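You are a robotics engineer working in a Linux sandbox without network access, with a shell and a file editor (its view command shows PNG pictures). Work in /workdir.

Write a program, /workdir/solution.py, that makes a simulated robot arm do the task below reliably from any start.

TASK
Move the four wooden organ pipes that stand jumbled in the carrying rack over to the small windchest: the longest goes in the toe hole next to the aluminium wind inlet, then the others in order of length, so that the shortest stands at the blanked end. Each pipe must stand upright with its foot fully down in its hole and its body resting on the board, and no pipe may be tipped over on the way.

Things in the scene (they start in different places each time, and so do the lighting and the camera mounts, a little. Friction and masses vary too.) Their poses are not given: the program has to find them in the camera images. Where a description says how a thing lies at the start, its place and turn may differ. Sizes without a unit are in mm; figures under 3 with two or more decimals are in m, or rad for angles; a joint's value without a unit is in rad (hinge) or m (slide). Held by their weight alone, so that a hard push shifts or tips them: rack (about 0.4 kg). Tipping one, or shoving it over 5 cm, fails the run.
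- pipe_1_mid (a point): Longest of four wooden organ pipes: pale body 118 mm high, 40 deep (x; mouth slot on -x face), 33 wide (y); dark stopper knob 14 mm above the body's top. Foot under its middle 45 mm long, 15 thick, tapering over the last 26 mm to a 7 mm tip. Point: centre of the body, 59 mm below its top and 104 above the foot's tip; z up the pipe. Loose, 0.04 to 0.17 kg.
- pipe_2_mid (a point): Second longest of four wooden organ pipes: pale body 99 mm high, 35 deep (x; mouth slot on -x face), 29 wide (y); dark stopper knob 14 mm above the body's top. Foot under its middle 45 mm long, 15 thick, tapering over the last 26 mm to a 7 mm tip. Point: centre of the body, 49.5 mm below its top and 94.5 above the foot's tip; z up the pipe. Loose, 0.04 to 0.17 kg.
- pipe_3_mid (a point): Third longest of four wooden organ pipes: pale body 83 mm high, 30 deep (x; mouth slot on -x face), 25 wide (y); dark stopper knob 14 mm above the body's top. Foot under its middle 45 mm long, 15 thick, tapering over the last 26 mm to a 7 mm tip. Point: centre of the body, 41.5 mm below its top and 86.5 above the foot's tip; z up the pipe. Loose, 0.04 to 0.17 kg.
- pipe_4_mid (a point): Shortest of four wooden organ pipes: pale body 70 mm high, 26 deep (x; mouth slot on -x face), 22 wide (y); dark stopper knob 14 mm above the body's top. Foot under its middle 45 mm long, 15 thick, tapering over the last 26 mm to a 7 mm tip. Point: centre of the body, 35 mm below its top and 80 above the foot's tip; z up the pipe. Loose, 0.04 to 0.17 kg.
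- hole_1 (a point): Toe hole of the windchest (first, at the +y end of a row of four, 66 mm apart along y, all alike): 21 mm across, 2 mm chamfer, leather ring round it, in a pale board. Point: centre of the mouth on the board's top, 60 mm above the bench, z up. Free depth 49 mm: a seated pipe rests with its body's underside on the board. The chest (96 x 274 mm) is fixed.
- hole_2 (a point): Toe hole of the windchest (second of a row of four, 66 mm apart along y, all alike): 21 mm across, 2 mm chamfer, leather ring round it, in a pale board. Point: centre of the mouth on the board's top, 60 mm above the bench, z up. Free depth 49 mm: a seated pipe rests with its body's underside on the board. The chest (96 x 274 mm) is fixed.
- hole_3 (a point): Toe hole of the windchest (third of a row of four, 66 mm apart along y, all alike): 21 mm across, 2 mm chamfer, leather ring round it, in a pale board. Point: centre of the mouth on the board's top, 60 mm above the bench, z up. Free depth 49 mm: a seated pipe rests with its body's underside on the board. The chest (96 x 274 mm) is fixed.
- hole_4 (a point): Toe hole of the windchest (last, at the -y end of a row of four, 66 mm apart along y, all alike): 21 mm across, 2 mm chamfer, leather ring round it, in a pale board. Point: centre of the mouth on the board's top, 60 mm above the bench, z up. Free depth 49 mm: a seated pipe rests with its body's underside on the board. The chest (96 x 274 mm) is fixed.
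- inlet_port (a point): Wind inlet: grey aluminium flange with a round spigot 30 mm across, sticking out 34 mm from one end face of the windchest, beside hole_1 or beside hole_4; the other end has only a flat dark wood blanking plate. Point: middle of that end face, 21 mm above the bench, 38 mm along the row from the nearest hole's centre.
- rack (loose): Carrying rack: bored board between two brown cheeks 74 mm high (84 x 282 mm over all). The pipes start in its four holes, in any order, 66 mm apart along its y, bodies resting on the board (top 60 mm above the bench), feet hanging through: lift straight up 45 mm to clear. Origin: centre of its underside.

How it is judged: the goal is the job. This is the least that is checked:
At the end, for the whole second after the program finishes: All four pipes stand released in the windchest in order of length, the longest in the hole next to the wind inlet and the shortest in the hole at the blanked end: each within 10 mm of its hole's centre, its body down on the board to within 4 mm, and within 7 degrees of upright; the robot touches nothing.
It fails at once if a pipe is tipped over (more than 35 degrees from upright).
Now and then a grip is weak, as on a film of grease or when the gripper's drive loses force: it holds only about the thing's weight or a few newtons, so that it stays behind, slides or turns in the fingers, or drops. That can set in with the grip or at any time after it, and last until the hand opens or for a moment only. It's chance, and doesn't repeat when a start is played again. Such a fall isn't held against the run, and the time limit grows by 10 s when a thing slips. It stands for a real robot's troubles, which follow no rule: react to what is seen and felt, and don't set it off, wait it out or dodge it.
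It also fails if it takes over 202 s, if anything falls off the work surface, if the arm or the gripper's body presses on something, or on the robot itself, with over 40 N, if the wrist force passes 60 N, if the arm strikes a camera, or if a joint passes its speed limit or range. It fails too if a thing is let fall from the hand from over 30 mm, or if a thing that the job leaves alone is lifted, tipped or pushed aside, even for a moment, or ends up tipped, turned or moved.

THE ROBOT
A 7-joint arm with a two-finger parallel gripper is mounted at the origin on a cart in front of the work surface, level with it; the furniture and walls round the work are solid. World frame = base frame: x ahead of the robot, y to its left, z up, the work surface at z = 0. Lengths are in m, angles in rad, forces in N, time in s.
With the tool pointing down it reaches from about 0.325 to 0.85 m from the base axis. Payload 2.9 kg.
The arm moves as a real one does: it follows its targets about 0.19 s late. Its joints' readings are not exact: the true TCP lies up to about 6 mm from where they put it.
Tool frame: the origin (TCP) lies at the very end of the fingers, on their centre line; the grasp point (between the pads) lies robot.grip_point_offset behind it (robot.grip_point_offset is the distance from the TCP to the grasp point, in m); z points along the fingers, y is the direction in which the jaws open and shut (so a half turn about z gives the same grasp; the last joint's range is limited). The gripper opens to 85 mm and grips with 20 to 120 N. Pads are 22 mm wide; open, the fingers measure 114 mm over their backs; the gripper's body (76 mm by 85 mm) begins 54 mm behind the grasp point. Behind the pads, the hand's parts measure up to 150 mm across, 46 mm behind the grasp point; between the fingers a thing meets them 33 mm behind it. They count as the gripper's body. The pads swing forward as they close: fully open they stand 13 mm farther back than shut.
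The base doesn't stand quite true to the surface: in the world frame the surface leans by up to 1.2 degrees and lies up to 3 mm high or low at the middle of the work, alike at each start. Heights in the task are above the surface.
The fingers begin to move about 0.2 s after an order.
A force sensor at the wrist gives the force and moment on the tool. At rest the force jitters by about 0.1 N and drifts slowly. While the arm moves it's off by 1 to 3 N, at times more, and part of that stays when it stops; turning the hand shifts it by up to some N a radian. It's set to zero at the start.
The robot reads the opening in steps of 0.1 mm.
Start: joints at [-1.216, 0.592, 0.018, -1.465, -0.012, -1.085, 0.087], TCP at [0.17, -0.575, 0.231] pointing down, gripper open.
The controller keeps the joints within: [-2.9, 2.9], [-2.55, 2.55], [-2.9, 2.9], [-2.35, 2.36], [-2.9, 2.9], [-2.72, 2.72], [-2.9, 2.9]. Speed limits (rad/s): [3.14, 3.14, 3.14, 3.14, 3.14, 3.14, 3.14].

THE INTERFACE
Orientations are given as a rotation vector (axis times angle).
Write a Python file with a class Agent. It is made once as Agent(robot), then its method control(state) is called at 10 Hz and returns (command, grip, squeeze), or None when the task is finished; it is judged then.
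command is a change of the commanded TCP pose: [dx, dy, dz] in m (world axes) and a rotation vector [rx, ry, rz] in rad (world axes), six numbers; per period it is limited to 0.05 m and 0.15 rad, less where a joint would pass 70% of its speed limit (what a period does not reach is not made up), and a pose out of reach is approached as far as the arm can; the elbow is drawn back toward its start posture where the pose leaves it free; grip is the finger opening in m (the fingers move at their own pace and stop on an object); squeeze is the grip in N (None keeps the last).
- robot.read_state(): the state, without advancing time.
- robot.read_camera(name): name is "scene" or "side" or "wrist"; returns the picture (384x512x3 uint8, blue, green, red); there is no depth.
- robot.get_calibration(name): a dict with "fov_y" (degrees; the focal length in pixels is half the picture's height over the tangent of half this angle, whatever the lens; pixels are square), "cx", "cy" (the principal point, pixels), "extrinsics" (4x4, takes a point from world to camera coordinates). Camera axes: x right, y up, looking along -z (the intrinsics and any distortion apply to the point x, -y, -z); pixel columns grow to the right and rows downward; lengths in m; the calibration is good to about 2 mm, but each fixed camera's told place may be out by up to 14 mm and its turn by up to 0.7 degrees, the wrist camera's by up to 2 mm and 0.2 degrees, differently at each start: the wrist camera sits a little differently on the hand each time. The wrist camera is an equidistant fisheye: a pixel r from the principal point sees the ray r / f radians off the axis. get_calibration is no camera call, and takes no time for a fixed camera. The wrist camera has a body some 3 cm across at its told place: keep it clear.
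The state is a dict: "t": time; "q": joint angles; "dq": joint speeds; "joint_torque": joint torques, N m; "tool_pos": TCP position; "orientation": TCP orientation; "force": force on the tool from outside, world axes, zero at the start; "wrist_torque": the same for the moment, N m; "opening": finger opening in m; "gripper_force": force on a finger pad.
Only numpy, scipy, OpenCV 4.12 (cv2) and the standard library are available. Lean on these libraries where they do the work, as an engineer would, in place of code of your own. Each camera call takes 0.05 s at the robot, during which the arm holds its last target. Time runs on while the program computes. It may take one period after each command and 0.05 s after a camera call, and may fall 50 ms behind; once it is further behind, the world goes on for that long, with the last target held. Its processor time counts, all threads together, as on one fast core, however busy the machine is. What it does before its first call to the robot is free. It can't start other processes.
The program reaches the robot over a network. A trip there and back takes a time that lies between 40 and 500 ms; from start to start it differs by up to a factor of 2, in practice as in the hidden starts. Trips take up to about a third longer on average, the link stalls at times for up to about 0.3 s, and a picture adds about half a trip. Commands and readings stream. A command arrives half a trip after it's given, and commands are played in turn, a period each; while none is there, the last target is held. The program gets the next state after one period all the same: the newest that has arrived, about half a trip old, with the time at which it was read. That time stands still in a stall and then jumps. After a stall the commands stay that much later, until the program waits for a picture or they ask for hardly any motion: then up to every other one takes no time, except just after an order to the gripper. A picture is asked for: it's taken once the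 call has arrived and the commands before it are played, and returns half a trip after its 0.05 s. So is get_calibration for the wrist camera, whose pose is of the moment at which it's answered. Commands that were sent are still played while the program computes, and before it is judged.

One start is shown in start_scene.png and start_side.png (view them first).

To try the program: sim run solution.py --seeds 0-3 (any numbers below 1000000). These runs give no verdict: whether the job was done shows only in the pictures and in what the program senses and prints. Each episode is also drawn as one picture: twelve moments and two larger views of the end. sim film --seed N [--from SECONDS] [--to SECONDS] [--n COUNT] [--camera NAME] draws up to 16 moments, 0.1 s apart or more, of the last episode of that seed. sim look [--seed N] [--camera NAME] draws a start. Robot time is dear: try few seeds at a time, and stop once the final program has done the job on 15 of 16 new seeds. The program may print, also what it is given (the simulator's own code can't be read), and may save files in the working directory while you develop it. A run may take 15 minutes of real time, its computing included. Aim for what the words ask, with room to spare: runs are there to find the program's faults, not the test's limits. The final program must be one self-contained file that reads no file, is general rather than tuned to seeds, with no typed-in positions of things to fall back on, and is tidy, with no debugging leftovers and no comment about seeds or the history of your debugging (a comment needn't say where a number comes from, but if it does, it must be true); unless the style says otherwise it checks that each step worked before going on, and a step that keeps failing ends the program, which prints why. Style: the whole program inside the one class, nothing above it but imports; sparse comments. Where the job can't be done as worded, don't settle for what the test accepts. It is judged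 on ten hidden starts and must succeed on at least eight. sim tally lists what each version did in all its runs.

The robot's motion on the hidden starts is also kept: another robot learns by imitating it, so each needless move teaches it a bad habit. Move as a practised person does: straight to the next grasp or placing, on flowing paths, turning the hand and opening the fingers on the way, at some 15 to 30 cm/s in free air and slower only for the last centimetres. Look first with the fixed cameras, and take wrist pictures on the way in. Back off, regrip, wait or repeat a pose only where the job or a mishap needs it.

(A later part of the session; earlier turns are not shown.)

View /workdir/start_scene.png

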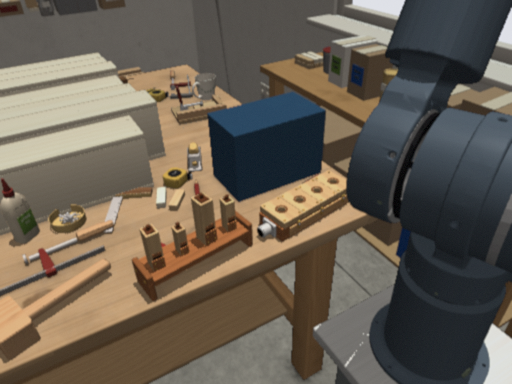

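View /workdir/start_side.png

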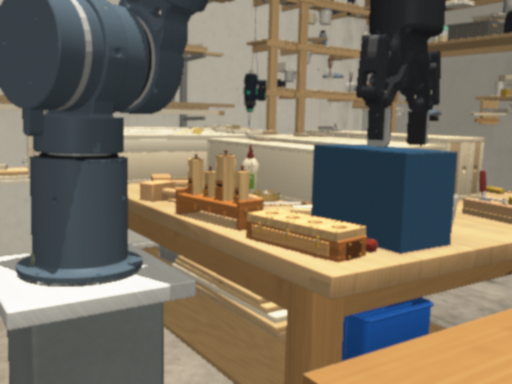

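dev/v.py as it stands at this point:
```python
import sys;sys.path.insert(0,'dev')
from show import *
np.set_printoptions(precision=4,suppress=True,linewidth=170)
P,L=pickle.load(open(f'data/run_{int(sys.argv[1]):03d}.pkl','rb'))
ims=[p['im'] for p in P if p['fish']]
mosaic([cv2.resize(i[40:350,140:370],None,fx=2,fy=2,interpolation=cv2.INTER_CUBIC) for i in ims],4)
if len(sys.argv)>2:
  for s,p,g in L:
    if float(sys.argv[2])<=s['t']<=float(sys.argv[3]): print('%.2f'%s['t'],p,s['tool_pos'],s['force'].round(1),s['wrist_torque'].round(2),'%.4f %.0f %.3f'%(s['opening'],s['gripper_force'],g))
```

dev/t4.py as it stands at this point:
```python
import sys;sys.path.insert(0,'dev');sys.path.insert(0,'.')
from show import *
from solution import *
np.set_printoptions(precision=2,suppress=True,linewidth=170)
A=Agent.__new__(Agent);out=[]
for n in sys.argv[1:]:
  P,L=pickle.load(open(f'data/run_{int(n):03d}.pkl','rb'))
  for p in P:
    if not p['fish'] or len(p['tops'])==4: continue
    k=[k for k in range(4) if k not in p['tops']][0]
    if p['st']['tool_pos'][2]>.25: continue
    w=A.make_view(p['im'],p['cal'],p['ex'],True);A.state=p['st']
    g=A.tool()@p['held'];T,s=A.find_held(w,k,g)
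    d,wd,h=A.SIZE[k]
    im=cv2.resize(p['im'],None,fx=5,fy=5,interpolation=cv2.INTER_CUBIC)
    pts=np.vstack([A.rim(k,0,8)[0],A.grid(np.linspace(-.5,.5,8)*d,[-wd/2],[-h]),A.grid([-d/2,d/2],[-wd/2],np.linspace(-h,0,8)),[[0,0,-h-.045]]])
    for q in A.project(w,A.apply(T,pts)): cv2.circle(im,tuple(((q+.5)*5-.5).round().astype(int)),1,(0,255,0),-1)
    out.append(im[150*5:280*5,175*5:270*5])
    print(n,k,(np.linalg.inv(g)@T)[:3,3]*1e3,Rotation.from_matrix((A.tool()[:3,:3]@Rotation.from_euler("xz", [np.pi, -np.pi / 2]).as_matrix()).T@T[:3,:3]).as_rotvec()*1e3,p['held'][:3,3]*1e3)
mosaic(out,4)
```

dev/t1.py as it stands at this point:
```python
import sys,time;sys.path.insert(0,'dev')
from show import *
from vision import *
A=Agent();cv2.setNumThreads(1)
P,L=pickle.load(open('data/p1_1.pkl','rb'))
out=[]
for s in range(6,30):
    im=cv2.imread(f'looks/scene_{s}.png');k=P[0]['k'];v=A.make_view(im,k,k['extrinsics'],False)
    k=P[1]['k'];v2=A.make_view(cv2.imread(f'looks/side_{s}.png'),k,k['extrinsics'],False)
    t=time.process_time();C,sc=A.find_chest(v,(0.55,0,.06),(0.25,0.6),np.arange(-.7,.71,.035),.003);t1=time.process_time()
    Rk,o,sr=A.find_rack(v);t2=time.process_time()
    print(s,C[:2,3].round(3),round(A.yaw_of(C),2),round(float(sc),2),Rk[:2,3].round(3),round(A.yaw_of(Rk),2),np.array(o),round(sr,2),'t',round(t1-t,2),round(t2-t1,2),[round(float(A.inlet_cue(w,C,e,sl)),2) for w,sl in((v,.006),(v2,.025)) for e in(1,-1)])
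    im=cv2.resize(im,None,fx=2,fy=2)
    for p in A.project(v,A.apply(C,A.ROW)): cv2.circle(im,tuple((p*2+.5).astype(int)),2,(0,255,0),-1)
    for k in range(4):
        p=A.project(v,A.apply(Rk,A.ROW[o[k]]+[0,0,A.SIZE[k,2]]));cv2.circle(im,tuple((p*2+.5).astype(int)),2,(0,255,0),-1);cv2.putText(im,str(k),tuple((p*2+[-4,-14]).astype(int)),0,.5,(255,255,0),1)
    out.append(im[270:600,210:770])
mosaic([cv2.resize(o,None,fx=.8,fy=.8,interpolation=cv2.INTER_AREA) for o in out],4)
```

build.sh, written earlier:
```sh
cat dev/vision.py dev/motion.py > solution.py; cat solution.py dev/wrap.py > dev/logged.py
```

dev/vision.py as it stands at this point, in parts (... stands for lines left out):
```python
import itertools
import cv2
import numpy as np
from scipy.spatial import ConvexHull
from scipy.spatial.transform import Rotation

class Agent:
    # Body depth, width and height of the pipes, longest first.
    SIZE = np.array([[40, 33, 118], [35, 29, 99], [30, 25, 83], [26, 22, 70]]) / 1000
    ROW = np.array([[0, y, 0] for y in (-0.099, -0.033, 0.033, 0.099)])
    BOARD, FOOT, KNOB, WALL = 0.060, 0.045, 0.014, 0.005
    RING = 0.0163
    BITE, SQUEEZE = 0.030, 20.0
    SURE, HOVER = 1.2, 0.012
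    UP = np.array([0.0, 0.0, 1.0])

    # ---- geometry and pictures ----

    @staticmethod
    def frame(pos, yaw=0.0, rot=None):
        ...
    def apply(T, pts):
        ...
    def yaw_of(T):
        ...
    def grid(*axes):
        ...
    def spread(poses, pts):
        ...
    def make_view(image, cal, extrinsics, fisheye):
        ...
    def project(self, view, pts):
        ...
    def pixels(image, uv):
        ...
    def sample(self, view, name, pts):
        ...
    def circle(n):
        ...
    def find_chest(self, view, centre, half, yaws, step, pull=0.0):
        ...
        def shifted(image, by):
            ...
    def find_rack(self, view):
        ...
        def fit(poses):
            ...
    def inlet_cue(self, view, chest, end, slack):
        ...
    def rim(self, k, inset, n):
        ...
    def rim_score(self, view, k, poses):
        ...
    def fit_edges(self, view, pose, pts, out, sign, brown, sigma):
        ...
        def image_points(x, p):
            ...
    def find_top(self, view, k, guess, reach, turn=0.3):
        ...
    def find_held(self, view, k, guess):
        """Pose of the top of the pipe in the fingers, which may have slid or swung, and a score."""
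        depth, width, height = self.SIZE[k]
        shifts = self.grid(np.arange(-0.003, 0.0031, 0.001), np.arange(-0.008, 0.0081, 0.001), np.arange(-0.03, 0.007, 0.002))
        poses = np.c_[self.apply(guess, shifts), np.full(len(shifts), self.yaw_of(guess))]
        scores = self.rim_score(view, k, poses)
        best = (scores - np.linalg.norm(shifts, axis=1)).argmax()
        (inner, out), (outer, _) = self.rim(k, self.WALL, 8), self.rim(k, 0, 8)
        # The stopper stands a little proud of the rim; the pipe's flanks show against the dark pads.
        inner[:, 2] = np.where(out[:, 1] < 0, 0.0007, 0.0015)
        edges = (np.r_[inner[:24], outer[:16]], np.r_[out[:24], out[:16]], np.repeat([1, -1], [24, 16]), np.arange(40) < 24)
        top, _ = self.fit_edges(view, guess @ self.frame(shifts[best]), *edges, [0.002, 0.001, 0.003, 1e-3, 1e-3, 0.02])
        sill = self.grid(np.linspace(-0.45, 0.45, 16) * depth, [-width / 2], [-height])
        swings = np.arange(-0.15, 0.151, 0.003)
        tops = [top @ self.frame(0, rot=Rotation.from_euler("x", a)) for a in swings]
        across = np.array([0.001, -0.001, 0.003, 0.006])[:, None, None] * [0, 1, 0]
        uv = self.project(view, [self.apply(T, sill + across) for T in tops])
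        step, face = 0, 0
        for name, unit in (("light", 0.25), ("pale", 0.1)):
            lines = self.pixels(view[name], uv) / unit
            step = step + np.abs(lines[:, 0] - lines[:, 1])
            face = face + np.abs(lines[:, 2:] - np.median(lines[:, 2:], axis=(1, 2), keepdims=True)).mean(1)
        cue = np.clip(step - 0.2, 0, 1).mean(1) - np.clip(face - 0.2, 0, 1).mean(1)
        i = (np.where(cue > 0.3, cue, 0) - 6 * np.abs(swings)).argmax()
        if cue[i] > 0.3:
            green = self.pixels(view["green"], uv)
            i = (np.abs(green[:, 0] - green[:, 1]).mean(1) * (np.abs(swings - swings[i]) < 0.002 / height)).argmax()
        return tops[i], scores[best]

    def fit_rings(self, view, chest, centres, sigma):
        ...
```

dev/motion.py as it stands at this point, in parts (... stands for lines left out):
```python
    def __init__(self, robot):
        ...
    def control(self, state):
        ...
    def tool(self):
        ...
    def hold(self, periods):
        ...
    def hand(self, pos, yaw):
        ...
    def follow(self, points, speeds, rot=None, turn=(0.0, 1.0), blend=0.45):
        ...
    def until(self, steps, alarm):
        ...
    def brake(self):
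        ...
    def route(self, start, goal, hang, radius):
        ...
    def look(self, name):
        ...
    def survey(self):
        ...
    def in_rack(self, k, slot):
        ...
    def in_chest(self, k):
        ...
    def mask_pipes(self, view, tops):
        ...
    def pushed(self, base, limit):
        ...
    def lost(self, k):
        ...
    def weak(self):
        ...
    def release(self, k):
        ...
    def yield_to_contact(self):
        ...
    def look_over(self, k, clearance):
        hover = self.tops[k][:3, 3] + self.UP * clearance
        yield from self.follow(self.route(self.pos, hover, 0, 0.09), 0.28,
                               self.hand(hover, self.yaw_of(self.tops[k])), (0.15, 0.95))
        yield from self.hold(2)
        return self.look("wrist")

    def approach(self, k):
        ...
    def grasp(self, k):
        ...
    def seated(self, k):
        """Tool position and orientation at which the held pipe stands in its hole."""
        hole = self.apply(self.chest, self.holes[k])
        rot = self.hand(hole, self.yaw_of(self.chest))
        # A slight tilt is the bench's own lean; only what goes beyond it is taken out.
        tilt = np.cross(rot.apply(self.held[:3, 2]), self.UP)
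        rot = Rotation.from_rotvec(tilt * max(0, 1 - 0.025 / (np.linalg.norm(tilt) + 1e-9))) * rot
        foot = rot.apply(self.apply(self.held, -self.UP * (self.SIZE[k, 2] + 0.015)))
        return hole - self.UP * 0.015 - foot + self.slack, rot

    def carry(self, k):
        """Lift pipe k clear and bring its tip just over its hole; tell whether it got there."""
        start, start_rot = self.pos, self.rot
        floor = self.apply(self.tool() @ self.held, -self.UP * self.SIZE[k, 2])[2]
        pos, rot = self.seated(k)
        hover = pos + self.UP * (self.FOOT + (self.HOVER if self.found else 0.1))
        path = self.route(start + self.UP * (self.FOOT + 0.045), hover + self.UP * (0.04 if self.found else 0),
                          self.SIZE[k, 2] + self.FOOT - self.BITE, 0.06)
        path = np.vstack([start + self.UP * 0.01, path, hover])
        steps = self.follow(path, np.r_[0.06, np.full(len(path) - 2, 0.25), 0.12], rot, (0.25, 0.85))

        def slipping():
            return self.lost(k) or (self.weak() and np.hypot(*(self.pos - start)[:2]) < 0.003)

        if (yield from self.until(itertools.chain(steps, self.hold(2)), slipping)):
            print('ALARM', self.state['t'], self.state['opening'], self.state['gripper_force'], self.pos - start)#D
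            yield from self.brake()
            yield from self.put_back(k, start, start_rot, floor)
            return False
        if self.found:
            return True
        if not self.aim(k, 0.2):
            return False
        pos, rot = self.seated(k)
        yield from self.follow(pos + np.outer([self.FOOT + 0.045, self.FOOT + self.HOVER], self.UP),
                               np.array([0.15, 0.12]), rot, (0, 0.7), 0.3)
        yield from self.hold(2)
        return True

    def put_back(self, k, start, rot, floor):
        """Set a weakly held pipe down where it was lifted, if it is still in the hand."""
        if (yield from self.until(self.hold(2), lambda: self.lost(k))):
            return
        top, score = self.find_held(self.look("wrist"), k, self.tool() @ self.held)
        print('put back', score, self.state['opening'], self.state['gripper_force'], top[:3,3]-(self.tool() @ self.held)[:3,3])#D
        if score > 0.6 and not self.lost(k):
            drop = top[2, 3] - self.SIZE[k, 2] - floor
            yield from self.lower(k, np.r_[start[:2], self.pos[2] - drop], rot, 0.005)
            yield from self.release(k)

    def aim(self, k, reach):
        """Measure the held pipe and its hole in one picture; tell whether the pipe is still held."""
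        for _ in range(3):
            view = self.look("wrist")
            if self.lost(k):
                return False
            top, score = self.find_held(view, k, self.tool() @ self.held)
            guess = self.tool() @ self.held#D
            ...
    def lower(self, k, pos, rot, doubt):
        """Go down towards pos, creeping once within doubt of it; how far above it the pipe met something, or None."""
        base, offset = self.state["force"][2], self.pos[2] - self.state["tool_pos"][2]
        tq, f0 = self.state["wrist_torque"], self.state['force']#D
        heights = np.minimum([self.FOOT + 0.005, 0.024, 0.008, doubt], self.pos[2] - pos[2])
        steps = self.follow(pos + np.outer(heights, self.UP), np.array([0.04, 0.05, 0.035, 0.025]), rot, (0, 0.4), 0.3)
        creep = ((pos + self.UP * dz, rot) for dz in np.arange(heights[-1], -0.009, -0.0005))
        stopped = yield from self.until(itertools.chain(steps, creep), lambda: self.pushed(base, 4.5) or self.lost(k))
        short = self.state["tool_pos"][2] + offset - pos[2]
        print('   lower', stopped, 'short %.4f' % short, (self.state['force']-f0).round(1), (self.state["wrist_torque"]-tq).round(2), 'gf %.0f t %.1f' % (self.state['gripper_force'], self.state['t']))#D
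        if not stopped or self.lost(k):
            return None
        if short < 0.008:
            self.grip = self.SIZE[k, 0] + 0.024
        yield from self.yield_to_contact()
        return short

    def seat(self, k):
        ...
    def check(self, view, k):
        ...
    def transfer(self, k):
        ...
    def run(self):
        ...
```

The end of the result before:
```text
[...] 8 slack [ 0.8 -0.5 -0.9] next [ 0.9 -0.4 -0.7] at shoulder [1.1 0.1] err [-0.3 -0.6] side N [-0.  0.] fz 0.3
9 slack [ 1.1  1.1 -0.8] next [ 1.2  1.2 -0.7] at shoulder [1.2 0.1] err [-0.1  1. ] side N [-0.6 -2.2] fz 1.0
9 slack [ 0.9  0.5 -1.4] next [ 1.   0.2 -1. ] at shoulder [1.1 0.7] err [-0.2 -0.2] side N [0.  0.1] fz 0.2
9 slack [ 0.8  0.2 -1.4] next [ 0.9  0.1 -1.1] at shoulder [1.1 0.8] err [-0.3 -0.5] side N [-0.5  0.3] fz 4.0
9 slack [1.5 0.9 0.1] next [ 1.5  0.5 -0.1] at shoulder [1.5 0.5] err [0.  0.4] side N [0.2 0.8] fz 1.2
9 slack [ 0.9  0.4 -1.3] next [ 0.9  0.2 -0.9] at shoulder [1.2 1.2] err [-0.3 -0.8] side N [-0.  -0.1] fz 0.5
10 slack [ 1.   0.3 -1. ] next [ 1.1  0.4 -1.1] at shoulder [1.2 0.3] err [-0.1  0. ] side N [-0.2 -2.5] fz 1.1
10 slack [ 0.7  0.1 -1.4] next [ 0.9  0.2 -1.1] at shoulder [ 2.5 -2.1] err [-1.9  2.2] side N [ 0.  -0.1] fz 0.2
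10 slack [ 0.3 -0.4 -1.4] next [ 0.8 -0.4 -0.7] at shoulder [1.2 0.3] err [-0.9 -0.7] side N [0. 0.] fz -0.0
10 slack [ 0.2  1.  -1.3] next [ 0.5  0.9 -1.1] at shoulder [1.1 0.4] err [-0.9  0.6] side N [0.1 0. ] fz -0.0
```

```bash
cd /workdir; python3 dev/v.py 7 12.6 14.6 | cut -c1-130;echo; python3 dev/v.py 5 14.2 16.5 | cut -c1-130; echo;python3 dev/v.py 10 13 14.8 | cut -c1-130
```

```text
12.68 [0.4934 0.0148 0.149 ] [0.4922 0.0142 0.1597] [-0.3  0.5 -1.1] [-0.28  0.03  0.03] 0.0397 25 0.000
12.79 [0.4934 0.0148 0.149 ] [0.4921 0.0141 0.156 ] [-0.7 -0.3 -0.8] [-0.5   0.08  0.02] 0.0397 25 0.000
12.88 [0.4934 0.0148 0.1485] [0.492  0.014  0.1535] [-0.5 -0.6 -0.4] [-0.66  0.11  0.03] 0.0397 25 0.000
12.98 [0.4934 0.0148 0.148 ] [0.4919 0.014  0.1509] [-0.4 -0.7 -0.7] [-0.71  0.16  0.03] 0.0397 24 0.000
13.09 [0.4934 0.0148 0.1475] [0.4919 0.0139 0.1498] [-0.8 -1.2 -0.5] [-0.78  0.19  0.04] 0.0397 24 0.000
13.19 [0.4934 0.0148 0.147 ] [0.492  0.0139 0.1496] [-0.9 -1.  -0.8] [-0.71  0.21  0.03] 0.0397 24 0.000
13.29 [0.4934 0.0148 0.1465] [0.4922 0.0138 0.1494] [-0.8 -1.  -0.8] [-0.73  0.22  0.03] 0.0397 24 0.000
13.39 [0.4934 0.0148 0.146 ] [0.4924 0.0143 0.149 ] [-0.4 -0.9 -0.6] [-0.79  0.14  0.01] 0.0397 24 0.000
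13.48 [0.4934 0.0148 0.1455] [0.4923 0.0144 0.1485] [-0.9 -1.4 -0.4] [-0.86  0.15  0.01] 0.0397 24 0.000
13.58 [0.4934 0.0148 0.145 ] [0.4922 0.0144 0.1479] [-0.6 -1.5 -0.5] [-0.89  0.16  0.03] 0.0397 24 0.000
13.68 [0.4934 0.0148 0.1445] [0.4922 0.0143 0.1474] [-1.  -1.7 -0.4] [-0.93  0.17  0.03] 0.0397 24 0.000
13.78 [0.4934 0.0148 0.144 ] [0.4922 0.0143 0.1468] [-0.5 -1.3 -0.6] [-0.78  0.14  0.01] 0.0397 24 0.000
13.89 [0.4934 0.0148 0.1435] [0.4921 0.0143 0.1463] [-0.9 -1.6  0.1] [-0.89  0.18  0.03] 0.0397 24 0.000
13.97 [0.4934 0.0148 0.143 ] [0.4921 0.0143 0.1459] [-0.7 -1.7 -0.4] [-0.93  0.18  0.03] 0.0397 24 0.000
14.07 [0.4934 0.0148 0.1425] [0.4921 0.0144 0.1454] [-0.7 -1.5 -0.3] [-0.92  0.19  0.02] 0.0397 24 0.000
14.18 [0.4934 0.0148 0.1454] [0.4922 0.0142 0.1451] [-1.8 -1.7  5.5] [-0.79  0.48  0.02] 0.0397 24 0.064
14.28 [0.4934 0.0148 0.1454] [0.4923 0.0141 0.1451] [-2.7 -1.4 11.7] [-0.65  0.89  0.03] 0.0397 25 0.064
14.39 [0.4934 0.0148 0.1454] [0.4925 0.014  0.145 ] [-2.4 -1.1 16.9] [-0.53  1.12  0.04] 0.0397 26 0.064
14.49 [0.4934 0.0148 0.1454] [0.4926 0.0139 0.1449] [-3.8 -1.  20.5] [-0.38  1.29  0.03] 0.0397 26 0.064
14.57 [0.4934 0.0148 0.1454] [0.4926 0.0139 0.1449] [-3.5 -0.8 19.4] [-0.36  1.2   0.02] 0.0397 26 0.064

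14.27 [ 0.4843 -0.151   0.1511] [ 0.4832 -0.1511  0.1605] [-1.5  0.3 -0.9] [ 0.42 -0.02 -0.01] 0.0397 22 0.000
14.34 [ 0.4843 -0.151   0.1511] [ 0.4831 -0.151   0.158 ] [-1.8  1.2 -0.3] [ 0.64 -0.03 -0.02] 0.0397 22 0.000
14.47 [ 0.4843 -0.151   0.1506] [ 0.4831 -0.151   0.1544] [-1.6  2.  -0.7] [ 0.82 -0.05 -0.03] 0.0397 22 0.000
14.57 [ 0.4843 -0.151   0.1501] [ 0.483  -0.151   0.1525] [-1.7  2.1 -0.4] [ 0.97 -0.05 -0.02] 0.0397 22 0.000
14.67 [ 0.4843 -0.151   0.1496] [ 0.483  -0.1511  0.1517] [-1.4  2.2 -0.2] [ 0.98 -0.03 -0.01] 0.0397 22 0.000
14.77 [ 0.4843 -0.151   0.1491] [ 0.483  -0.1513  0.1516] [-1.6  2.1 -0.5] [ 0.93  0.04 -0.03] 0.0397 22 0.000
14.87 [ 0.4843 -0.151   0.1486] [ 0.4831 -0.1513  0.1514] [-1.9  2.2 -0.2] [ 0.98  0.06 -0.03] 0.0397 22 0.000
14.96 [ 0.4843 -0.151   0.1481] [ 0.4832 -0.1514  0.151 ] [-1.6  2.1 -0.3] [ 0.94 -0.01 -0.02] 0.0397 22 0.000
15.07 [ 0.4843 -0.151   0.1476] [ 0.4833 -0.1514  0.1504] [-1.4  2.2  0. ] [ 0.94 -0.06 -0.02] 0.0397 22 0.000
15.16 [ 0.4843 -0.151   0.1471] [ 0.4832 -0.1514  0.1499] [-1.4  2.  -0.2] [ 0.9  -0.07 -0.02] 0.0397 22 0.000
15.25 [ 0.4843 -0.151   0.1466] [ 0.4831 -0.1514  0.1494] [-1.4  2.2 -0.2] [ 0.97 -0.08 -0.02] 0.0397 22 0.000
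15.36 [ 0.4843 -0.151   0.1461] [ 0.4831 -0.1513  0.1488] [-1.4  2.3 -0.1] [ 1.02 -0.07 -0.02] 0.0397 22 0.000
15.51 [ 0.4843 -0.151   0.1456] [ 0.4831 -0.1514  0.1481] [-1.4  2.4 -0. ] [ 0.99 -0.05 -0.01] 0.0397 22 0.000
15.62 [ 0.4843 -0.151   0.1451] [ 0.4831 -0.1514  0.1475] [-1.4  2.3 -0. ] [ 1.04 -0.05 -0.02] 0.0397 22 0.000
15.72 [ 0.4843 -0.151   0.1446] [ 0.483  -0.1515  0.1471] [-1.3  2.2 -0.2] [ 0.97 -0.06 -0.03] 0.0397 22 0.000
15.82 [ 0.4843 -0.151   0.1441] [ 0.483  -0.1514  0.1467] [-1.4  2.3 -0.3] [ 1.01 -0.04 -0.01] 0.0397 22 0.000
15.92 [ 0.4843 -0.151   0.1436] [ 0.4831 -0.1515  0.1463] [-1.5  2.2 -0.2] [ 0.92 -0.04 -0.02] 0.0397 22 0.000
15.99 [ 0.4843 -0.151   0.1431] [ 0.4831 -0.1515  0.1459] [-1.5  2.1 -0.1] [ 0.98 -0.05 -0.03] 0.0397 22 0.000
16.11 [ 0.4843 -0.151   0.1426] [ 0.4831 -0.1515  0.1453] [-1.7  1.8 -0.2] [ 0.95 -0.06 -0.03] 0.0397 22 0.000
16.21 [ 0.4843 -0.151   0.1421] [ 0.4831 -0.1515  0.1448] [-1.6  2.1 -0.2] [ 0.99 -0.05 -0.02] 0.0397 22 0.000
16.32 [ 0.4843 -0.151   0.1437] [ 0.4831 -0.1516  0.1445] [-2.   3.   5.1] [ 1.08  0.2  -0.04] 0.0397 23 0.064
16.42 [ 0.4843 -0.151   0.1437] [ 0.4832 -0.1517  0.1445] [-2.4  3.6 10.1] [ 1.15  0.46 -0.05] 0.0397 23 0.064

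13.02 [0.4803 0.3617 0.1512] [0.4792 0.3613 0.1604] [-1.2  1.3 -1.5] [-0.01  0.01  0.04] 0.0397 22 0.000
13.12 [0.4803 0.3617 0.1512] [0.4791 0.3612 0.1568] [-1.3  1.5 -1.4] [-0.08  0.01  0.04] 0.0397 22 0.000
13.22 [0.4803 0.3617 0.1507] [0.479 0.361 0.154] [-1.5  1.2 -1.4] [-0.17  0.04  0.04] 0.0397 22 0.000
13.33 [0.4803 0.3617 0.1502] [0.4789 0.3609 0.1522] [-1.5  1.1 -1.3] [-0.27  0.03  0.05] 0.0397 22 0.000
13.42 [0.4803 0.3617 0.1497] [0.479  0.3609 0.1518] [-1.7  0.6 -0.9] [-0.35  0.06  0.04] 0.0397 22 0.000
13.53 [0.4803 0.3617 0.1492] [0.479  0.3609 0.1516] [-1.6  0.4 -0.8] [-0.41  0.07  0.05] 0.0397 22 0.000
13.62 [0.4803 0.3617 0.1487] [0.479  0.3609 0.1514] [-1.5  0.3 -0.5] [-0.47  0.07  0.04] 0.0397 22 0.000
13.72 [0.4803 0.3617 0.1482] [0.479  0.3609 0.1508] [-1.8  0.3 -0.8] [-0.53  0.04  0.05] 0.0397 22 0.000
13.83 [0.4803 0.3617 0.1477] [0.479  0.3609 0.1501] [-1.5  0.  -0.6] [-0.58  0.05  0.05] 0.0397 22 0.000
13.93 [0.4803 0.3617 0.1472] [0.4789 0.3609 0.1496] [-1.8 -0.  -0.5] [-0.63  0.06  0.04] 0.0397 22 0.000
14.03 [0.4803 0.3617 0.1467] [0.4789 0.3609 0.1491] [-1.6 -0.1 -0.2] [-0.7   0.07  0.04] 0.0397 22 0.000
14.12 [0.4803 0.3617 0.1462] [0.4789 0.3609 0.1486] [-1.9 -0.4 -0.3] [-0.76  0.08  0.04] 0.0397 22 0.000
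14.23 [0.4803 0.3617 0.1457] [0.479  0.361  0.1481] [-1.7 -0.7 -0.3] [-0.81  0.06  0.04] 0.0397 22 0.000
14.32 [0.4803 0.3617 0.1452] [0.479  0.3609 0.1477] [-1.7 -0.7 -0.2] [-0.86  0.09  0.06] 0.0397 22 0.000
14.43 [0.4803 0.3617 0.1447] [0.479  0.361  0.1471] [-1.5 -1.  -0.3] [-0.88  0.08  0.04] 0.0397 22 0.000
14.53 [0.4803 0.3617 0.1442] [0.479  0.361  0.1467] [-1.7 -0.9 -0.2] [-0.95  0.1   0.03] 0.0397 22 0.000
14.62 [0.4803 0.3617 0.1465] [0.4791 0.3611 0.1462] [-2.  -1.4  3.3] [-1.    0.19  0.05] 0.0397 23 0.064
14.72 [0.4803 0.3617 0.1465] [0.4791 0.3611 0.1462] [-3.4 -1.6  7. ] [-1.04  0.63  0.06] 0.0397 23 0.064
14.75 [0.4803 0.3617 0.1465] [0.4791 0.3611 0.1462] [-3.8 -1.7  8.3] [-1.04  0.73  0.06] 0.0397 24 0.064
```

```bash
cd /workdir; python3 - <<'E'
s=open('dev/vision.py').read()
s=s.replace('best = (scores - np.linalg.norm(shifts, axis=1)).argmax()','best = (scores - 8 * np.linalg.norm(shifts, axis=1)).argmax()')
s=s.replace('''        top, _ = self.fit_edges(view, guess @ self.frame(shifts[best]), *edges, [0.002, 0.001, 0.003, 1e-3, 1e-3, 0.02])
''','''        top = guess @ self.frame(shifts[best])
        for _ in range(2):
            top, _ = self.fit_edges(view, top, *edges, [0.002, 0.002, 0.002, 1e-3, 1e-3, 0.02])
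        rise = top[2, 3] - guess[2, 3]
        if abs(rise) < 0.005:
            # No real slide: split the difference with the height at the grasp, along the line of sight.
            sight = top[:3, 3] - np.linalg.inv(view["T"])[:3, 3]
            top[:3, 3] -= sight / sight[2] * rise / 2
''').replace('BITE, SQUEEZE = 0.030','BITE, SQUEEZE = 0.029')
open('dev/vision.py','w').write(s)
s=open('dev/motion.py').read()
s=s.replace('''        hole = self.apply(self.chest, self.holes[k])
        rot = self.hand(hole''','''        # The inlet's inner end juts into the hole beside it, so the longest pipe keeps to the far side.
        hole = self.apply(self.chest, self.holes[k] - (k == 0) * 0.0022 * np.sign(self.holes[0]))
        rot = self.hand(hole''')
a=s.index('    def carry('); b=s.index('    def aim(')
s=s[:a]+'''    def carry(self, k):
        """Lift pipe k clear and bring its tip just over its hole; tell whether it got there."""
        start, start_rot = self.pos, self.rot
        floor = self.apply(self.tool() @ self.held, -self.UP * self.SIZE[k, 2])[2]

        def slipping():
            return self.lost(k) or (self.weak() and np.hypot(*(self.pos - start)[:2]) < 0.003)

        for retry in (True, False):
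            pos, rot = self.seated(k)
            hover = pos + self.UP * (self.FOOT + (self.HOVER if self.found else 0.1))
            clear = np.r_[start[:2], max(start[2] + self.FOOT + 0.045, self.pos[2])]
            path = self.route(clear, hover + self.UP * (0.04 if self.found else 0),
                              self.SIZE[k, 2] + self.FOOT + self.held[2, 3], 0.06)
            path = np.vstack([self.pos + self.UP * 0.01, path, hover])
            steps = self.follow(path, np.r_[0.06, np.full(len(path) - 2, 0.25), 0.12], rot, (0.25, 0.85))
            if not (yield from self.until(itertools.chain(steps, self.hold(2)), slipping)):
                break
            print('ALARM', self.state['t'], self.state['opening'], self.state['gripper_force'], self.pos - start)#D
            yield from self.brake()
            if (yield from self.until(self.hold(2), lambda: self.lost(k))):
                return False
            top, score = self.find_held(self.look("wrist"), k, self.tool() @ self.held)
            print('after alarm', score, self.state['opening'], self.state['gripper_force'], top[:3,3]-(self.tool() @ self.held)[:3,3])#D
            if score < 0.6 or self.lost(k):
                return False
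            self.held = np.linalg.inv(self.tool()) @ top
            if self.weak() or self.held[2, 3] > 0.008 - self.BITE or not retry:
                drop = top[2, 3] - self.SIZE[k, 2] - floor
                yield from self.lower(k, np.r_[start[:2], self.pos[2] - drop], start_rot, 0.005)
                yield from self.release(k)
                return False
        if self.found:
            return True
        if not self.aim(k, 0.2):
            return False
        pos, rot = self.seated(k)
        yield from self.follow(pos + np.outer([self.FOOT + 0.045, self.FOOT + self.HOVER], self.UP),
                               np.array([0.15, 0.12]), rot, (0, 0.7), 0.3)
        yield from self.hold(2)
        return True

'''+s[b:]
a=s.index('        creep = ((pos'); b=s.index("        short = self.state[\"tool_pos\"][2] + offset")
s=s[:a]+'''
        def creep():
            # The target never runs far ahead of the last reading, which bounds the force however late that is.
            while self.pos[2] > pos[2] - 0.009 and self.state["t"] < deadline:
                limit = min(pos[2] + doubt / 2, self.state["tool_pos"][2] - 0.003)
                yield self.pos - self.UP * np.clip(self.pos[2] - limit, 0, 0.0005), rot

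        deadline = self.state["t"] + 10
        stopped = ((yield from self.until(steps, lambda: self.pushed(base, 5) or self.lost(k)))
                   or (yield from self.until(creep(), lambda: self.pushed(base, 3.2) or self.lost(k))))
'''+s[b:]
s=s.replace('''(0.15, 0.95))
        yield from self.hold(2)''','''(0.15, 0.95))
        yield from self.hold(3)''')
open('dev/motion.py','w').write(s)
E
sh dev/build.sh; python3 dev/t4.py 5 6 7 8 9 10; python3 -c "
import pickle,glob,numpy as np
for f in sorted(glob.glob('data/run_*')):
  P,L=pickle.load(open(f,'rb'));q=np.array([s['q'] for s,_,_ in L]);print(f,q.min(0).round(2),q.max(0).round(2))"
for s in $(seq 30 77); do for c in scene side; do f=$(sim look --seed $s --camera $c | awk '{print $2}'); mv $f looks/${c}_$s.png; done; done; sed -i 's/range(6,30)/range(30,78)/; s/fx=.8,fy=.8/fx=.6,fy=.6/; s/out\],4)/out],6)/' dev/t1.py; python3 dev/t1.py
```

View /workdir/m1.png

```text
5 0 [-0.    0.07  0.01] [18.07 -0.02 -0.02] [  0.1    0.59 -29.75]
5 1 [-0.9   1.41  0.53] [-15.     0.01   0.86] [  1.51   0.   -31.3 ]
5 2 [-0.3  -2.41  0.12] [15.02 -0.02 -1.27] [  2.22   0.   -29.82]
5 3 [-0.91 -2.88  0.59] [30.02 -0.06 -4.87] [  2.39   0.   -29.88]
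6 0 [-0.05 -0.13  0.05] [15.07 -0.02  2.38] [  0.62   1.85 -27.98]
6 1 [-2.18  3.86 -0.77] [-8.99  0.04 -4.15] [ -1.85   0.   -29.85]
6 2 [-1.86  0.6  -0.49] [27.02 -0.02 -2.62] [ -2.38   0.   -31.09]
6 3 [-2.34 -0.53  0.21] [12.   -0.   -2.16] [ -1.6    0.   -30.08]
7 0 [-0.19 -0.76  0.46] [12.06 -0.06 -2.27] [  0.3    1.58 -30.37]
7 1 [-1.7  -1.28  0.48] [ 9.03 -0.02 -1.33] [  1.64   0.   -30.08]
7 2 [-1.51 -1.49  0.25] [ 6.03 -0.02 -1.66] [  1.6    0.   -29.96]
7 3 [-1.72 -2.67  1.09] [15.01 -0.02 -3.37] [  2.34   0.   -30.17]
8 0 [ 0.07  0.17 -0.24] [18.05 -0.08  6.81] [ -0.04   2.62 -32.52]
8 1 [-2.38 -2.05 -0.25] [15.03 -0.01 -2.15] [  2.33   0.   -29.84]
8 2 [-2.42 -2.38  0.28] [18.02 -0.01 -2.4 ] [  1.63   0.   -29.74]
8 3 [-1.86 -3.72 -0.32] [ 9.01 -0.03 -3.28] [  1.2   0.  -30.5]
9 0 [ 0.06  0.18 -0.19] [12.04 -0.05  2.38] [  1.91   2.54 -32.65]
9 1 [-2.25 -1.61  0.8 ] [12.03 -0.02 -0.76] [  2.48   0.   -29.93]
9 2 [-2.31 -3.12 -0.66] [18.02 -0.03 -3.2 ] [  3.31   0.   -30.2 ]
9 3 [-2.36 -1.81  1.16] [27.02 -0.01 -2.79] [  3.56   0.   -30.61]
9 3 [-1.99  0.01  0.29] [15.01  0.    0.51] [  0.62   0.   -27.89]
10 0 [-0.06 -0.46  0.18] [15.07 -0.02  0.1 ] [  1.96   1.05 -29.76]
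10 1 [-1.2   0.17 -0.14] [12.03 -0.01 -2.33] [ -1.33   0.   -31.57]
10 2 [-0.95  3.04  1.47] [12.02  0.01 -1.24] [  0.14   0.   -31.17]
10 3 [-0.65  1.67  1.08] [12.02 -0.   -0.05] [ -1.07   0.   -30.58]
data/run_000.pkl [-1.22  0.22 -0.1  -2.   -0.06 -1.2   0.09] [ 0.69  0.59  0.11 -1.42  0.06 -0.71  2.28]
data/run_001.pkl [-1.22  0.22 -0.19 -2.   -0.06 -1.22  0.09] [ 0.76  0.72  0.12 -1.38  0.17 -0.57  2.3 ]
data/run_002.pkl [-1.22  0.2  -0.16 -2.04 -0.05 -1.22  0.09] [ 0.72  0.74  0.08 -1.38  0.09 -0.64  2.35]
data/run_003.pkl [-1.22  0.17 -0.27 -2.07 -0.06 -1.22  0.09] [ 0.79  0.7   0.14 -1.46  0.17 -0.63  2.08]
data/run_004.pkl [-1.22  0.22 -0.18 -2.1  -0.08 -1.29  0.09] [ 0.62  0.89  0.08 -1.23  0.15 -0.49  2.55]
data/run_005.pkl [-1.22  0.2  -0.16 -2.04 -0.05 -1.25  0.09] [ 0.73  0.74  0.08 -1.33  0.12 -0.64  2.35]
data/run_006.pkl [-1.22  0.23 -0.18 -2.02 -0.04 -1.21  0.09] [ 0.73  0.81  0.04 -1.37  0.15 -0.55  2.55]
data/run_007.pkl [-1.22  0.19 -0.18 -2.04 -0.01 -1.22  0.09] [ 0.67  0.85  0.02 -1.27  0.12 -0.62  2.79]
data/run_008.pkl [-1.22  0.17 -0.21 -2.07 -0.06 -1.2   0.09] [ 0.81  0.72  0.13 -1.46  0.12 -0.63  2.31]
data/run_009.pkl [-1.22  0.18 -0.24 -2.06 -0.07 -1.26  0.09] [ 0.72  0.78  0.13 -1.4   0.14 -0.61  2.58]
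data/run_010.pkl [-1.22  0.29 -0.16 -1.95 -0.06 -1.23  0.09] [ 0.71  0.69  0.12 -1.38  0.14 -0.58  2.41]
30 [0.528 0.303] -0.28 0.85 [ 0.456 -0.046] -0.07 [3 1 2 0] 0.72 t 0.31 0.06 [1.0, 0.0, 1.0, 0.0]
31 [ 0.48  -0.099] -0.24 0.8 [0.536 0.276] -0.07 [3 2 0 1] 0.8 t 0.32 0.06 [0.0, 0.0, 0.7, 0.78]
32 [ 0.435 -0.048] 0.11 0.9 [0.442 0.33 ] 0.13 [1 3 0 2] 0.87 t 0.32 0.08 [0.96, 0.0, 0.0, 0.0]
33 [ 0.465 -0.024] 0.04 0.93 [0.446 0.356] 0.05 [1 3 0 2] 0.82 t 0.31 0.06 [0.96, 0.19, 0.0, 0.07]
34 [0.453 0.312] 0.25 0.99 [ 0.442 -0.024] -0.15 [3 0 1 2] 0.79 t 0.28 0.06 [1.0, 0.0, 0.0, 0.0]
35 [ 0.498 -0.063] 0.28 0.69 [0.492 0.27 ] -0.05 [3 0 1 2] 0.91 t 0.29 0.07 [0.96, 0.07, 0.0, 0.26]
36 [0.516 0.318] 0.25 0.94 [ 0.49  -0.004] 0.3 [3 0 1 2] 0.45 t 0.29 0.06 [1.0, 0.0, 0.04, 0.0]
37 [ 0.453 -0.033] -0.31 0.7 [0.456 0.282] -0.27 [0 2 1 3] 0.69 t 0.35 0.06 [1.0, 0.0, 0.52, 0.11]
38 [0.474 0.297] 0.04 0.99 [ 0.476 -0.044] 0.15 [1 0 3 2] 0.73 t 0.3 0.07 [1.0, 0.0, 0.07, 0.0]
39 [ 0.498 -0.093] -0.1 0.75 [0.46  0.346] 0.13 [0 1 2 3] 0.88 t 0.29 0.06 [0.0, 0.0, 0.0, 0.96]
40 [ 0.486 -0.078] -0.07 0.79 [0.502 0.258] 0.15 [0 1 2 3] 0.93 t 0.3 0.07 [0.0, 0.07, 0.56, 0.78]
41 [0.477 0.273] 0.04 0.9 [ 0.48  -0.062] 0.0 [3 0 1 2] 0.77 t 0.31 0.07 [0.0, 0.78, 0.15, 0.89]
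42 [0.492 0.309] 0.18 0.99 [ 0.472 -0.02 ] 0.23 [0 2 1 3] 0.58 t 0.3 0.07 [0.0, 0.74, 0.33, 0.0]
43 [0.468 0.279] -0.17 0.95 [ 0.432 -0.058] 0.15 [3 1 0 2] 0.55 t 0.3 0.06 [1.0, 0.0, 0.04, 0.0]
44 [0.453 0.3  ] -0.1 0.92 [ 0.434 -0.072] 0.2 [0 1 2 3] 0.76 t 0.31 0.05 [0.0, 0.93, 0.22, 0.41]
45 [0.501 0.252] 0.0 0.87 [ 0.48  -0.074] 0.15 [2 0 1 3] 0.82 t 0.31 0.06 [1.0, 0.0, 0.37, 0.0]
46 [0.501 0.279] 0.14 0.96 [ 0.454 -0.056] 0.0 [2 1 3 0] 0.73 t 0.26 0.04 [0.0, 0.67, 0.22, 0.0]
47 [ 0.453 -0.078] 0.14 0.86 [0.456 0.304] 0.18 [1 0 3 2] 0.82 t 0.28 0.05 [0.0, 0.22, 0.0, 1.0]
48 [0.435 0.36 ] 0.0 0.99 [0.482 0.036] 0.3 [3 0 2 1] 0.64 t 0.25 0.05 [1.0, 0.0, 0.0, 0.0]
49 [0.51  0.258] 0.32 0.84 [ 0.452 -0.036] 0.1 [0 2 1 3] 0.79 t 0.25 0.04 [1.0, 0.0, 0.19, 0.0]
50 [0.465 0.324] 0.04 0.8 [ 0.468 -0.038] -0.05 [1 2 0 3] 0.71 t 0.24 0.05 [1.0, 0.0, 0.0, 0.0]
51 [ 0.459 -0.06 ] 0.11 0.82 [0.474 0.348] 0.23 [2 0 3 1] 0.8 t 0.26 0.05 [0.0, 0.26, 0.0, 0.19]
52 [ 0.462 -0.072] -0.28 0.61 [0.442 0.284] 0.13 [0 3 2 1] 0.87 t 0.25 0.05 [1.0, 1.0, 0.0, 0.0]
53 [ 0.42  -0.048] 0.11 0.74 [0.442 0.28 ] -0.1 [1 0 2 3] 0.78 t 0.23 0.05 [0.0, 0.11, 0.0, 0.89]
54 [ 0.477 -0.06 ] -0.21 0.72 [0.498 0.264] 0.28 [2 1 3 0] 0.84 t 0.23 0.04 [0.0, 0.0, 0.0, 1.0]
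55 [ 0.507 -0.054] 0.32 0.79 [0.492 0.312] 0.38 [2 3 1 0] 0.81 t 0.21 0.04 [0.96, 0.0, 0.11, 0.19]
56 [0.48  0.306] -0.1 0.89 [ 0.486 -0.042] -0.07 [3 2 0 1] 0.81 t 0.24 0.05 [1.0, 0.0, 0.56, 0.15]
57 [0.48  0.321] 0.14 0.94 [ 0.476 -0.048] 0.13 [2 3 1 0] 0.98 t 0.22 0.05 [0.0, 0.78, 0.15, 0.0]
58 [ 0.492 -0.057] -0.21 0.7 [0.504 0.288] 0.3 [1 3 2 0] 0.88 t 0.22 0.05 [1.0, 0.0, 0.0, 0.22]
59 [ 0.471 -0.06 ] 0.25 0.89 [0.504 0.242] -0.2 [0 3 2 1] 0.83 t 0.26 0.06 [0.0, 0.11, 0.0, 0.52]
60 [ 0.477 -0.072] 0.32 0.71 [0.544 0.302] 0.25 [2 1 0 3] 0.82 t 0.23 0.05 [0.0, 0.44, 0.0, 0.7]
61 [ 0.438 -0.03 ] 0.28 0.66 [0.488 0.29 ] 0.03 [3 2 0 1] 0.7 t 0.24 0.05 [0.0, 0.11, 0.0, 0.19]
62 [ 0.45  -0.009] 0.21 0.96 [0.428 0.326] -0.1 [1 0 2 3] 0.82 t 0.24 0.05 [0.89, 0.0, 0.07, 0.15]
63 [ 0.444 -0.042] -0.17 0.74 [0.458 0.288] -0.17 [0 2 3 1] 0.75 t 0.23 0.05 [1.0, 0.0, 0.0, 0.0]
64 [ 0.465 -0.048] 0.07 0.87 [0.45  0.348] 0.15 [2 3 1 0] 0.78 t 0.24 0.04 [0.0, 0.22, 0.0, 0.15]
65 [ 0.45  -0.084] -0.28 0.6 [0.488 0.338] 0.38 [0 3 1 2] 0.75 t 0.22 0.04 [1.0, 0.0, 0.15, 0.11]
66 [ 0.465 -0.093] -0.07 0.71 [0.51  0.236] 0.3 [2 0 3 1] 0.84 t 0.22 0.05 [1.0, 0.0, 0.0, 0.22]
67 [ 0.474 -0.075] -0.1 0.72 [0.526 0.252] 0.05 [1 2 3 0] 0.9 t 0.26 0.05 [1.0, 0.0, 0.0, 0.22]
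68 [0.516 0.297] 0.04 0.79 [ 0.492 -0.034] 0.3 [3 1 0 2] 0.82 t 0.24 0.04 [1.0, 0.0, 0.33, 0.0]
69 [0.492 0.291] -0.03 0.92 [ 0.452 -0.036] 0.35 [2 0 3 1] 0.61 t 0.25 0.05 [1.0, 0.0, 0.37, 0.04]
70 [0.501 0.288] -0.35 0.67 [ 0.436 -0.046] -0.1 [2 1 0 3] 0.85 t 0.26 0.05 [1.0, 0.0, 0.04, 0.0]
71 [0.441 0.315] -0.14 0.88 [ 0.468 -0.012] 0.25 [0 2 3 1] 0.71 t 0.26 0.06 [0.0, 1.0, 0.15, 0.33]
72 [ 0.429 -0.072] -0.31 0.5 [0.418 0.238] 0.0 [3 2 0 1] 0.68 t 0.27 0.05 [0.0, 0.0, 0.0, 0.0]
73 [ 0.459 -0.069] -0.24 0.64 [0.456 0.326] 0.03 [0 1 3 2] 0.9 t 0.23 0.05 [1.0, 0.0, 0.56, 0.11]
74 [ 0.48 -0.06] 0.11 0.72 [0.482 0.28 ] 0.15 [2 3 0 1] 0.92 t 0.25 0.06 [0.0, 0.15, 0.0, 0.78]
75 [0.51  0.297] -0.35 0.99 [ 0.474 -0.02 ] -0.17 [3 0 2 1] 0.71 t 0.25 0.05 [1.0, 0.0, 1.0, 0.0]
76 [0.531 0.285] 0.28 0.76 [ 0.48  -0.028] -0.07 [1 2 3 0] 0.78 t 0.26 0.05 [0.0, 0.56, 0.26, 0.0]
77 [ 0.507 -0.072] -0.24 0.72 [0.47  0.354] 0.18 [1 2 3 0] 0.89 t 0.24 0.06 [1.0, 0.0, 0.0, 0.22]
```

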